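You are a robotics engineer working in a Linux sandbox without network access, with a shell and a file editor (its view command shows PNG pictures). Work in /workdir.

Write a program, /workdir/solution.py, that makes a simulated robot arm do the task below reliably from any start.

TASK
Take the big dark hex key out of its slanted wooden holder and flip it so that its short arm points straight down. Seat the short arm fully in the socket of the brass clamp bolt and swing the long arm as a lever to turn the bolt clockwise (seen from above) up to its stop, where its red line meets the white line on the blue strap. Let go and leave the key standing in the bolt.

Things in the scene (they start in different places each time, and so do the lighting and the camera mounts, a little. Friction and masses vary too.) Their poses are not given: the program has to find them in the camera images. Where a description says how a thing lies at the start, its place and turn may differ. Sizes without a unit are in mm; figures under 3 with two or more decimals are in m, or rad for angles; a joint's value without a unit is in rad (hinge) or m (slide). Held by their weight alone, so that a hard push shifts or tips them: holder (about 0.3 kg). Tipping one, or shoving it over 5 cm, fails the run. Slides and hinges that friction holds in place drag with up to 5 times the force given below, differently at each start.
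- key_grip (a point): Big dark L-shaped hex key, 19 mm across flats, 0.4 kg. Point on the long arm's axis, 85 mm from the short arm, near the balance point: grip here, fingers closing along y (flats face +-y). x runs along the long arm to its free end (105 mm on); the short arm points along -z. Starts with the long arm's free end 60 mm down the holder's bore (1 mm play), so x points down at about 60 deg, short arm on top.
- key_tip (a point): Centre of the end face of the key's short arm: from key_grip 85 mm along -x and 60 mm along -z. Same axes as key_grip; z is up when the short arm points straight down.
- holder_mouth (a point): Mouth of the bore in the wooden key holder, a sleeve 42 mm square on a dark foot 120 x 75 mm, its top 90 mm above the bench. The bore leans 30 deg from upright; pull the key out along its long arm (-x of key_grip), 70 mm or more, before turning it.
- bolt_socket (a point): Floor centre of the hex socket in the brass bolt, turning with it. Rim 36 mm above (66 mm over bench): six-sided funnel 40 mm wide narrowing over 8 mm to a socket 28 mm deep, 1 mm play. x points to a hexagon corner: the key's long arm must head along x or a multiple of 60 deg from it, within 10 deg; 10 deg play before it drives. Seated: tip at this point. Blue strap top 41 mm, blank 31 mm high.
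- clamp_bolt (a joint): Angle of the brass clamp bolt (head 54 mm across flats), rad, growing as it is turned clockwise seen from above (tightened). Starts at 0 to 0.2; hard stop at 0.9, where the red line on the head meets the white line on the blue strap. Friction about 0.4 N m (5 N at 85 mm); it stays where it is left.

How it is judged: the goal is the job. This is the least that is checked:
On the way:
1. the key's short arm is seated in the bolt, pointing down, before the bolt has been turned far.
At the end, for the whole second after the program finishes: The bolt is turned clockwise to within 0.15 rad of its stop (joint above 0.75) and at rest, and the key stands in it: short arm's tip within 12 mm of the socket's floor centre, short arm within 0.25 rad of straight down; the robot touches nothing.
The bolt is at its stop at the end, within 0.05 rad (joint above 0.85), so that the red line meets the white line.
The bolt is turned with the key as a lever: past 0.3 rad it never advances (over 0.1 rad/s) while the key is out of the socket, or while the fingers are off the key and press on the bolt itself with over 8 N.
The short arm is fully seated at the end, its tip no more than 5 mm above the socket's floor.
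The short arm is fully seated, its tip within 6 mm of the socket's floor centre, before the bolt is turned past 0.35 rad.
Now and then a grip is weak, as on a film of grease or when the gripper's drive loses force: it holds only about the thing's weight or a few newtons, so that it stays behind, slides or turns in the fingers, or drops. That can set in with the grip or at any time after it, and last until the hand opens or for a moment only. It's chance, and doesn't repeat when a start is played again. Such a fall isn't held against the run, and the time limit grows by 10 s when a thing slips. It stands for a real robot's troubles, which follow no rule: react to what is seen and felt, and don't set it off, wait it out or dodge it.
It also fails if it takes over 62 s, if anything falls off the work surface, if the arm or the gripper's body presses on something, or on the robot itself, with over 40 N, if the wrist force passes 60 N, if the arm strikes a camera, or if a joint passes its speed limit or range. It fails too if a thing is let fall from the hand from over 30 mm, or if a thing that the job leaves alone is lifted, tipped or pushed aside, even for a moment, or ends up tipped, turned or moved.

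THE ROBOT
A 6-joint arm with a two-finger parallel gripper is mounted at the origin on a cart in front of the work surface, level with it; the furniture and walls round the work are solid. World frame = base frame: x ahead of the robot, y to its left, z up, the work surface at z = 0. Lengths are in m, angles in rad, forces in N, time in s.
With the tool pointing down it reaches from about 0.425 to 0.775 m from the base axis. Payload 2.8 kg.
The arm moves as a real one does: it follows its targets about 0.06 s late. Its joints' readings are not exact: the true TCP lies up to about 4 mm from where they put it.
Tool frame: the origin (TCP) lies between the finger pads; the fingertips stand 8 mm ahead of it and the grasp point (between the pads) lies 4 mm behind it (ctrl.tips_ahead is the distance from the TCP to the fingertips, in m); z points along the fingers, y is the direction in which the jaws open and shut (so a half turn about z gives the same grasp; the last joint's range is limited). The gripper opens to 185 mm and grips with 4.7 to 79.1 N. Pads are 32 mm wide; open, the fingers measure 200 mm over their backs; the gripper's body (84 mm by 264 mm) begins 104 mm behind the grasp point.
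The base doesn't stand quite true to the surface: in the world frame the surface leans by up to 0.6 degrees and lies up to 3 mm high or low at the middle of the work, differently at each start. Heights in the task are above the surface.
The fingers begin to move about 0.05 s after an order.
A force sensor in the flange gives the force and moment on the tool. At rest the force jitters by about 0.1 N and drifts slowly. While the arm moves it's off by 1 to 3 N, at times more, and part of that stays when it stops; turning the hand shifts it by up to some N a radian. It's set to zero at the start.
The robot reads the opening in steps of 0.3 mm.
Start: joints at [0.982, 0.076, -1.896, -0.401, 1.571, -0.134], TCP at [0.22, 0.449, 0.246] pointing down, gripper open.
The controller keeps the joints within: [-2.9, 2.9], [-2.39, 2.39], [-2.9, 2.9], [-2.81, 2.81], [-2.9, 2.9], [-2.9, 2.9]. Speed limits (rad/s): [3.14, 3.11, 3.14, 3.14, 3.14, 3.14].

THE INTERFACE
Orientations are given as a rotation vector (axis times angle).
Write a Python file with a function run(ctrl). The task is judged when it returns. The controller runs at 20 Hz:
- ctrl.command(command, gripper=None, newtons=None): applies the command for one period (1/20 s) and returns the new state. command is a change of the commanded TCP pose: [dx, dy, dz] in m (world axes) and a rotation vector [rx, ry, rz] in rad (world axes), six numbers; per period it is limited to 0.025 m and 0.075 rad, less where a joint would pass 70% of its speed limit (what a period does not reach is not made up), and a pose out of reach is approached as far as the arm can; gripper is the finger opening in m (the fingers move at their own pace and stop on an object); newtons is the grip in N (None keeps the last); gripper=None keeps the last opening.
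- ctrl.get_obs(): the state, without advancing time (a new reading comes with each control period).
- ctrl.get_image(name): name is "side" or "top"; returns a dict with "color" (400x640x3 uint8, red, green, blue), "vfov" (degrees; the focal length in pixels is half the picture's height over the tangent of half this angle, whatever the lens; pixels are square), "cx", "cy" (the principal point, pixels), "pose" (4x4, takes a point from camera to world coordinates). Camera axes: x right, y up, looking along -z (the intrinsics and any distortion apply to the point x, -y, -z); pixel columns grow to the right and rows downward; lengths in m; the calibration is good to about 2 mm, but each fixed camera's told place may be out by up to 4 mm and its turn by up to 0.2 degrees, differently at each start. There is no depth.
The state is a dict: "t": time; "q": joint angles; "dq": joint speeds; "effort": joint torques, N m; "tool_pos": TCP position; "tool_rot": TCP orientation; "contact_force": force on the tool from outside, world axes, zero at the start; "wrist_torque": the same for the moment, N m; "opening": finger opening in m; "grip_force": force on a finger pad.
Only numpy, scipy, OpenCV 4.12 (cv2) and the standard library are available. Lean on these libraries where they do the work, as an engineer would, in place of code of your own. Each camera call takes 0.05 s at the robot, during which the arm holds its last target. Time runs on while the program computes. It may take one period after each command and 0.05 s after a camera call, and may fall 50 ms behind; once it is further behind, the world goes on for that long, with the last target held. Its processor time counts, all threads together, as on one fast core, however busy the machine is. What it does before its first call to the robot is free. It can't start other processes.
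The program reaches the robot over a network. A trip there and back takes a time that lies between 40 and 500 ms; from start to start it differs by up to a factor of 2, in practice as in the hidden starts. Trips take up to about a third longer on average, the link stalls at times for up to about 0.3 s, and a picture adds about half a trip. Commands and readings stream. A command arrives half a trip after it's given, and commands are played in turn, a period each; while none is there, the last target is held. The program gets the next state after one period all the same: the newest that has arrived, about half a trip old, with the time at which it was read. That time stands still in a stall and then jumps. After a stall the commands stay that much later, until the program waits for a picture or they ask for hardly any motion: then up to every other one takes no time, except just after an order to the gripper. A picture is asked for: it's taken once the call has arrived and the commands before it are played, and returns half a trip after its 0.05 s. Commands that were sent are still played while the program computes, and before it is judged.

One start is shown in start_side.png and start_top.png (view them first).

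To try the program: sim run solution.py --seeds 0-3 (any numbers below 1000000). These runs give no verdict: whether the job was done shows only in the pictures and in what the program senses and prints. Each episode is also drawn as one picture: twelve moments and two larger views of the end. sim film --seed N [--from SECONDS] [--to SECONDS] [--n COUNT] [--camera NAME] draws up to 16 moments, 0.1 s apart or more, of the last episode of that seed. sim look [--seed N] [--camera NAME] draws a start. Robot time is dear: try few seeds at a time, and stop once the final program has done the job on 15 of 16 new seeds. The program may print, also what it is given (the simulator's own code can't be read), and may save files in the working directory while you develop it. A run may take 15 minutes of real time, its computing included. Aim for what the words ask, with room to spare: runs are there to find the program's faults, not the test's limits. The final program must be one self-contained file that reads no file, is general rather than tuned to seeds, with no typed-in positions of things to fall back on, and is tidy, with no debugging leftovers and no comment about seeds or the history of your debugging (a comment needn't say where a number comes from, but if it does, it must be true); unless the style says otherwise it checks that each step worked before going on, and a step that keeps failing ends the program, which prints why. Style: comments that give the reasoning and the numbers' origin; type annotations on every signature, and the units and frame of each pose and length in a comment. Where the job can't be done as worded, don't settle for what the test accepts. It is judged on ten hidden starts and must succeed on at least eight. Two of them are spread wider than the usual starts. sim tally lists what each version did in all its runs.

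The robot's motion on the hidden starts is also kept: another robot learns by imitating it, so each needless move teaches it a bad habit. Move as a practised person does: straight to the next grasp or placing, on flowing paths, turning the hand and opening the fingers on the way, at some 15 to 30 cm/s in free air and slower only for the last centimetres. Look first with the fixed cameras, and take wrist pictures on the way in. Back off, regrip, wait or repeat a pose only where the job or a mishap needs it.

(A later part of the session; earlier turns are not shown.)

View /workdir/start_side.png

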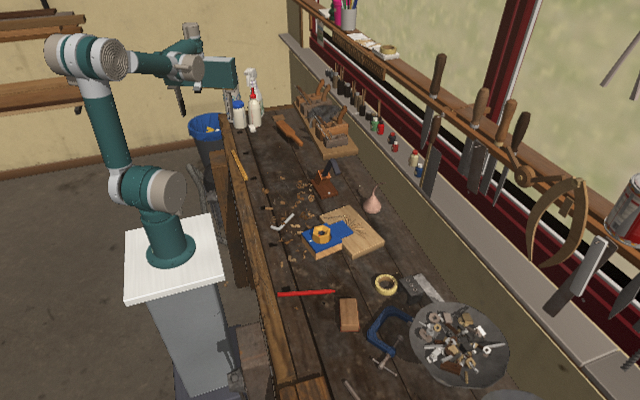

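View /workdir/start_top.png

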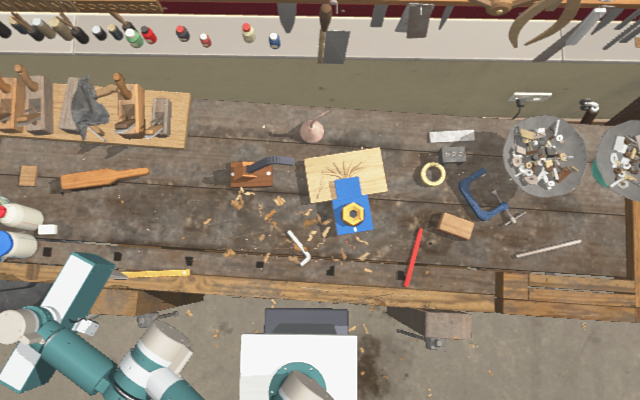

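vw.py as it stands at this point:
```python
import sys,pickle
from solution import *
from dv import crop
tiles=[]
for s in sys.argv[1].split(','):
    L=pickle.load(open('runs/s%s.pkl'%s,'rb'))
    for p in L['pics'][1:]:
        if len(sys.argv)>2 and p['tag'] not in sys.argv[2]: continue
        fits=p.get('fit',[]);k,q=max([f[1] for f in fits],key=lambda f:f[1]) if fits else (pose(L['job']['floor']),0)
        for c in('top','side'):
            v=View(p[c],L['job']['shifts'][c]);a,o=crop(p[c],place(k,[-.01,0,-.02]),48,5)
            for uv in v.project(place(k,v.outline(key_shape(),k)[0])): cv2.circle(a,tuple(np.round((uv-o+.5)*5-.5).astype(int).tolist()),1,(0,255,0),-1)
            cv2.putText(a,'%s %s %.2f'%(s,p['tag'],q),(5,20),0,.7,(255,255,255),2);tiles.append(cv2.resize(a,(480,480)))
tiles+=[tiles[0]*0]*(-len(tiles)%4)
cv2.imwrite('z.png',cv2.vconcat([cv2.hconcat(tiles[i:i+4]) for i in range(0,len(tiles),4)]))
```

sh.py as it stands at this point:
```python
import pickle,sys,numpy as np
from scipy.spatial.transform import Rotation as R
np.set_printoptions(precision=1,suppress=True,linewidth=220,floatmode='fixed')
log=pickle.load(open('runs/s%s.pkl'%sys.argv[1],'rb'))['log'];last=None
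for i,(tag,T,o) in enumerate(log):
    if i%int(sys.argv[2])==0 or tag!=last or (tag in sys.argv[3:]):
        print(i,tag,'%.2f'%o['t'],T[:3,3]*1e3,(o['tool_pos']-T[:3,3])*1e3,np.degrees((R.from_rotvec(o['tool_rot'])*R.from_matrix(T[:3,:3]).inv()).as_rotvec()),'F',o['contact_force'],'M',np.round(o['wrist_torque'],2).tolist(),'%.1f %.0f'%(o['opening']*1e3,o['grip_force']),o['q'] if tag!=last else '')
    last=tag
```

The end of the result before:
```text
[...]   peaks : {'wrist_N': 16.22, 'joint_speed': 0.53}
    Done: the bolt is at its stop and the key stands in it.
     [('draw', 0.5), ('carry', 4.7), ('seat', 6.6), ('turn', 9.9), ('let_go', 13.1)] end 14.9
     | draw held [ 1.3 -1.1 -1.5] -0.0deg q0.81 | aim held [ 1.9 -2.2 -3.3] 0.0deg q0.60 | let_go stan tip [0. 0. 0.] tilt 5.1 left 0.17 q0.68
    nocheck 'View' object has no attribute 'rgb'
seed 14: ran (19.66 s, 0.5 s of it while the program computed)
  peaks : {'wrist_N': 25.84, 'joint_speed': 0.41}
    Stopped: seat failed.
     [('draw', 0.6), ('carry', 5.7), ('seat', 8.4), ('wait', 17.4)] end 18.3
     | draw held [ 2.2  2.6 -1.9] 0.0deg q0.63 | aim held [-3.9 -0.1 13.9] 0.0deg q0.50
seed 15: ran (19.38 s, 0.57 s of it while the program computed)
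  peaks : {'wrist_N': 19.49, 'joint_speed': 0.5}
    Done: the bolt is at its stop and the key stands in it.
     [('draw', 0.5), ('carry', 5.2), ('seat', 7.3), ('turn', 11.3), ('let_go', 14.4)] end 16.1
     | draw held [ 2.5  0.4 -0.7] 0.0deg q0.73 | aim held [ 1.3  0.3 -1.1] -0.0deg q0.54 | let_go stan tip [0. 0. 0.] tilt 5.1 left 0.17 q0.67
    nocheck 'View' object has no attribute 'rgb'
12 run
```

```bash
cd /workdir; python3 vw.py 9,11,14,12 draw,aim; python3 sh.py 11 5 | grep -E "carry|seat" | head -40;  python3 sh.py 5 4 | grep -E "seat" 
```

View /workdir/z.png

```text
90 carry 5.61 [ 418.5 -168.5  184.0] [-0.0  0.2  0.4] [ 0.1  0.0 -0.0] F [ 0.6  2.6 -4.4] M [1.38, -0.02, -0.01] 18.7 79 [-0.2  0.2 -2.4 -1.2  1.0 -1.8]
95 carry 5.87 [ 422.8 -141.4  183.0] [ -4.7 -17.5  -1.8] [-1.8  0.5  0.5] F [ 1.1 -0.5 -4.0] M [1.13, 0.05, -0.06] 18.7 79 
100 carry 6.12 [431.7 -75.0 180.4] [ -3.7 -27.7   1.2] [-3.2  0.3  1.1] F [ 1.4  1.4 -2.6] M [1.03, -0.1, -0.0] 18.7 79 
105 carry 6.37 [438.0  -7.9 177.8] [ -1.9 -27.7   1.8] [-3.2  0.4  1.1] F [ 0.8 -0.3 -4.0] M [0.68, -0.09, -0.01] 18.7 79 
110 carry 6.61 [441.5  59.5 175.2] [ -0.5 -30.2   2.4] [-3.6  0.5  1.2] F [ 0.3  0.7 -4.0] M [0.32, -0.11, 0.0] 18.7 79 
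115 carry 6.87 [442.1 126.9 172.6] [  3.6 -28.1   6.7] [-3.3  0.2  1.1] F [ 1.8 -0.3 -4.3] M [-0.07, -0.05, -0.01] 18.7 79 
120 carry 7.12 [439.7 194.3 169.9] [  5.1 -28.0   6.5] [-3.3  0.4  1.1] F [ 0.1 -1.4 -5.5] M [-0.44, 0.11, -0.01] 18.7 79 
125 carry 7.37 [434.5 261.0 167.1] [  6.8 -27.3   7.0] [-3.2  0.4  1.0] F [-0.1 -1.2 -8.2] M [-0.78, 0.27, -0.01] 18.7 79 
130 carry 7.61 [431.6 288.1 148.2] [ 3.9 -4.1 15.2] [-0.4 -0.3  0.2] F [-2.5  0.1 -5.8] M [-0.72, 0.45, 0.07] 18.7 79 
135 carry 7.87 [431.6 288.1 132.4] [ 3.0 -0.7  4.3] [-0.1 -0.2 -0.0] F [-0.8 -2.5 -7.4] M [-1.14, 0.44, 0.0] 18.7 79 
136 seat 8.41 [431.6 288.1 132.2] [0.8 0.3 1.6] [ 0.1 -0.2 -0.0] F [-0.3 -2.7 -5.8] M [-1.05, 0.41, -0.0] 18.7 79 [ 0.3  0.4 -2.5 -1.6  1.9 -0.9]
140 seat 8.61 [431.5 288.5 130.5] [0.7 0.1 2.8] [ 0.1 -0.1 -0.0] F [-0.7 -2.8 -5.7] M [-1.06, 0.41, -0.0] 18.7 79 
145 seat 8.86 [430.6 291.4 117.6] [ 0.7 -0.3  6.0] [ 0.2 -0.1  0.0] F [ 0.3 -2.9 -4.5] M [-1.05, 0.4, -0.01] 18.7 79 
150 seat 9.11 [429.6 294.6 103.0] [0.0 0.1 5.1] [0.3 0.1 0.1] F [-1.2 -4.3 -3.5] M [-1.36, 0.38, 0.04] 18.7 79 
155 seat 9.36 [428.8 297.3  91.0] [ 2.3 -0.6  5.0] [ 0.2 -0.4 -0.1] F [ 1.9 -7.0  8.0] M [-2.02, -0.37, -0.11] 18.7 79 
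160 seat 9.61 [428.8 297.4  89.9] [ 2.0 -0.6  1.1] [-0.0 -0.3 -0.1] F [ 5.7 -9.6 -4.9] M [-3.04, -1.22, -0.16] 18.7 79 
165 seat 9.86 [429.6 296.3  87.8] [1.2 0.4 2.4] [-0.0 -0.3 -0.1] F [ 6.3 -9.5 -1.7] M [-2.99, -1.48, -0.16] 18.7 79 
170 seat 10.11 [430.6 295.2  85.3] [0.1 1.1 1.5] [-0.1 -0.2  0.0] F [ 7.3 -8.4 -2.2] M [-2.75, -1.57, -0.16] 18.7 79 
175 seat 10.36 [431.7 294.3  83.0] [-0.9  1.4  1.5] [-0.1 -0.1  0.1] F [ 6.9 -5.0 -2.6] M [-1.79, -1.37, -0.12] 18.7 79 
180 seat 10.60 [432.7 293.9  80.2] [-1.9  1.5  1.5] [-0.1 -0.1  0.1] F [ 7.5 -3.7 -2.6] M [-1.34, -1.57, -0.11] 18.7 79 
185 seat 10.86 [433.8 293.7  75.6] [-2.7  1.4  1.9] [-0.1  0.0  0.1] F [ 5.4 -4.6  0.2] M [-1.33, -1.12, -0.07] 18.7 79 
190 seat 11.10 [434.6 293.4  74.6] [-2.9  1.5 -0.3] [-0.0  0.1  0.1] F [-1.4 -6.8  5.9] M [-1.68, 0.41, 0.07] 18.7 79 
195 seat 11.36 [434.5 292.8  74.8] [-2.7  2.0 -0.4] [0.1 0.1 0.1] F [-3.3 -5.8  5.4] M [-1.48, 0.92, 0.14] 18.7 79 
200 seat 11.61 [434.1 292.3  75.0] [-2.1  2.5 -0.6] [0.1 0.1 0.1] F [-4.3 -5.4  4.7] M [-1.34, 1.22, 0.15] 18.7 79 
205 seat 11.84 [433.5 291.8  75.2] [-1.4  2.9 -0.7] [0.1 0.1 0.1] F [-4.9 -5.3  4.6] M [-1.26, 1.41, 0.19] 18.7 79 
210 seat 12.11 [432.8 291.5  75.4] [-1.0  3.2 -0.7] [0.2 0.1 0.1] F [-1.1 -2.7  4.5] M [-0.72, 0.49, 0.08] 18.7 79 
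215 seat 12.35 [432.6 291.5  75.6] [-1.0  2.8 -0.2] [0.2 0.1 0.2] F [ 0.8  2.9 -1.5] M [0.52, 0.12, 0.08] 18.7 79 
220 seat 12.61 [432.7 292.2  72.3] [-1.0  1.8  3.5] [0.3 0.0 0.2] F [-0.6  3.5 -5.0] M [0.61, 0.44, 0.1] 18.7 79 
225 seat 12.85 [432.3 293.1  68.8] [-0.0  1.2  3.3] [ 0.4 -0.2  0.1] F [-9.3 -0.1 13.9] M [0.23, 2.21, 0.31] 18.7 79 
230 seat 13.11 [431.0 293.4  69.5] [1.2 0.9 2.2] [ 0.4 -0.2  0.0] F [-7.7 -1.6 11.8] M [-0.23, 1.84, 0.25] 18.7 79 
235 seat 13.32 [429.9 293.5  70.2] [2.1 0.7 1.7] [ 0.4 -0.2  0.0] F [-3.2  0.8  9.7] M [0.31, 0.75, 0.14] 18.7 79 
240 seat 13.61 [429.5 294.1  70.7] [2.1 0.0 1.6] [ 0.4 -0.2 -0.0] F [1.3 2.3 4.8] M [0.55, -0.39, 0.04] 18.7 79 
245 seat 13.84 [429.7 294.7  70.9] [ 1.8 -0.6  1.6] [ 0.3 -0.3 -0.1] F [ 2.3 -0.7 -0.7] M [-0.32, -0.52, -0.01] 18.7 79 
250 seat 14.09 [430.3 295.0  70.5] [ 0.8 -0.7  1.9] [ 0.1 -0.3 -0.0] F [ 7.4 -1.4  0.3] M [-0.44, -1.68, -0.09] 18.7 79 
255 seat 14.36 [431.4 295.2  70.2] [-0.3 -0.9  2.2] [ 0.1 -0.3 -0.0] F [ 8.2 -0.7  1.1] M [-0.26, -1.9, -0.11] 18.7 79 
260 seat 14.60 [432.5 295.4  70.1] [-1.1 -0.9  1.8] [ 0.1 -0.2 -0.0] F [ 3.2 -3.3  5.2] M [-0.57, -0.8, 0.06] 18.7 79 
265 seat 14.86 [432.9 295.2  70.4] [-1.3 -0.7  1.1] [ 0.1 -0.1 -0.0] F [-0.8 -4.4  9.8] M [-0.79, 0.11, 0.17] 18.7 79 
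270 seat 15.11 [432.9 295.0  70.9] [-1.2 -0.4  0.4] [ 0.1 -0.0 -0.0] F [-0.0 -3.9 10.2] M [-0.63, -0.05, 0.16] 18.7 79 
275 seat 15.36 [432.9 294.7  71.5] [-1.3 -0.3  0.0] [ 0.0 -0.0 -0.0] F [ 1.2 -4.0  6.4] M [-0.8, -0.35, 0.11] 18.7 79 
280 seat 15.60 [433.1 294.5  71.9] [-1.6 -0.1 -0.1] [ 0.0  0.0 -0.0] F [ 3.8 -2.8  3.5] M [-0.69, -0.93, 0.03] 18.7 79 
149 seat 9.22 [540.5 178.1 131.4] [0.6 0.2 1.0] [ 0.1 -0.1 -0.0] F [-0.5 -2.0 -3.1] M [-0.83, 0.75, 0.07] 18.4 79 [ 0.1  0.5 -2.3 -1.6  1.9 -0.7]
152 seat 9.28 [540.5 178.3 130.8] [0.5 0.1 1.6] [ 0.1 -0.1 -0.0] F [-0.6 -2.4 -2.8] M [-0.83, 0.76, 0.07] 18.4 79 
156 seat 9.57 [540.2 180.7 122.7] [ 1.0 -1.9 10.0] [ 0.1 -0.2 -0.0] F [-0.7 -2.6 -2.1] M [-0.85, 0.74, 0.07] 18.4 79 
160 seat 9.78 [539.7 183.7 112.1] [ 0.9 -2.1 11.8] [ 0.2 -0.2  0.0] F [-0.4 -3.3 -2.7] M [-0.84, 0.76, 0.07] 18.4 79 
164 seat 9.97 [539.5 184.6 109.2] [-0.2  0.2  2.3] [0.2 0.1 0.0] F [-0.8 -2.1 -3.4] M [-0.87, 0.77, 0.08] 18.4 79 
168 seat 10.18 [539.6 184.6 107.3] [0.1 0.6 2.1] [ 0.1 -0.1  0.0] F [-0.9 -2.7 -2.6] M [-0.93, 0.78, 0.08] 18.4 79 
172 seat 10.37 [539.5 184.6 105.5] [0.8 0.4 2.8] [ 0.1 -0.2 -0.0] F [-1.3 -4.3  0.3] M [-1.27, 0.83, 0.06] 18.4 79 
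176 seat 10.57 [539.5 184.4 103.8] [1.2 0.3 2.5] [ 0.0 -0.3 -0.0] F [-0.9 -6.8  7.4] M [-1.92, 0.59, 0.0] 18.4 79 
180 seat 10.78 [539.5 183.9 103.8] [1.2 0.7 2.0] [-0.0 -0.3 -0.0] F [-0.6 -7.7  8.7] M [-2.01, 0.54, -0.0] 18.4 79 
184 seat 10.97 [539.5 183.3 104.1] [1.2 1.3 1.7] [-0.0 -0.3 -0.0] F [ 0.3 -7.5  8.8] M [-2.08, 0.33, -0.02] 18.4 79 
188 seat 11.18 [539.6 182.6 104.3] [1.0 2.0 1.4] [-0.0 -0.3  0.0] F [ 0.3 -7.7  8.8] M [-2.07, 0.29, -0.02] 18.4 79 
192 seat 11.38 [539.7 182.0 104.5] [0.8 2.0 1.0] [-0.1 -0.3  0.0] F [ 0.0 -6.7  7.0] M [-1.89, 0.44, -0.0] 18.4 79 
196 seat 11.57 [539.8 181.4 104.7] [0.8 2.0 0.8] [-0.1 -0.3  0.0] F [ 0.0 -5.5  6.5] M [-1.55, 0.49, 0.01] 18.4 79 
200 seat 11.77 [539.9 181.0 104.8] [0.8 2.1 0.6] [-0.1 -0.3  0.0] F [-0.6 -4.0  6.4] M [-1.26, 0.53, 0.04] 18.4 79 
204 seat 11.97 [540.0 180.8 104.9] [0.7 2.2 0.4] [-0.1 -0.3  0.0] F [ 0.4 -3.6  6.9] M [-1.1, 0.36, 0.02] 18.4 79 
208 seat 12.18 [540.0 180.6 105.0] [0.6 2.3 0.5] [-0.0 -0.3  0.0] F [ 0.1 -3.6  5.7] M [-1.06, 0.41, 0.04] 18.4 79 
212 seat 12.38 [540.1 180.4 105.1] [0.5 2.4 0.4] [-0.0 -0.3  0.1] F [ 0.0 -3.3  5.4] M [-1.0, 0.37, 0.03] 18.4 79 
216 seat 12.57 [540.3 180.3 105.1] [0.3 2.4 0.2] [-0.0 -0.3  0.1] F [ 0.2 -3.0  5.1] M [-0.99, 0.28, 0.04] 18.4 79 
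220 seat 12.78 [540.4 180.2 104.6] [-0.5  1.2 -0.3] [-0.0  0.0  0.0] F [ 1.6 -3.7 -3.3] M [-1.25, 0.08, 0.02] 18.4 79 
224 seat 12.97 [540.7 180.0 102.2] [-0.5  0.9  2.3] [0.1 0.0 0.0] F [ 0.4 -2.4 -2.9] M [-0.89, 0.37, 0.05] 18.4 79 
228 seat 13.17 [540.8 180.0  99.7] [-0.3  0.6  2.3] [ 0.1 -0.0 -0.0] F [-1.2 -1.9 -3.7] M [-0.86, 0.76, 0.09] 18.4 79 
232 seat 13.38 [540.8 180.0  95.4] [0.2 0.5 3.3] [ 0.1 -0.1 -0.0] F [-0.9 -2.1 -2.9] M [-0.85, 0.74, 0.07] 18.4 79 
236 seat 13.57 [540.8 180.0  90.5] [0.3 0.5 3.0] [ 0.1 -0.1 -0.0] F [-1.7 -2.1 -2.3] M [-0.81, 0.81, 0.08] 18.4 79 
240 seat 13.78 [540.7 180.0  85.7] [0.5 0.5 3.0] [ 0.1 -0.1  0.0] F [-1.4 -1.7 -2.5] M [-0.66, 0.94, 0.09] 18.4 79 
244 seat 13.97 [540.7 180.0  80.8] [0.3 0.5 2.9] [ 0.1 -0.1  0.0] F [-1.1 -2.0 -2.6] M [-0.75, 0.84, 0.1] 18.4 79 
248 seat 14.18 [540.6 180.1  77.2] [0.2 0.4 1.7] [ 0.1 -0.1  0.0] F [-1.1 -0.7 -2.7] M [-0.62, 0.72, 0.09] 18.4 79 
252 seat 14.36 [540.6 180.2  75.4] [0.6 0.5 2.5] [ 0.1 -0.2  0.0] F [-1.4  0.6  7.5] M [0.12, 0.77, 0.15] 18.4 79
```

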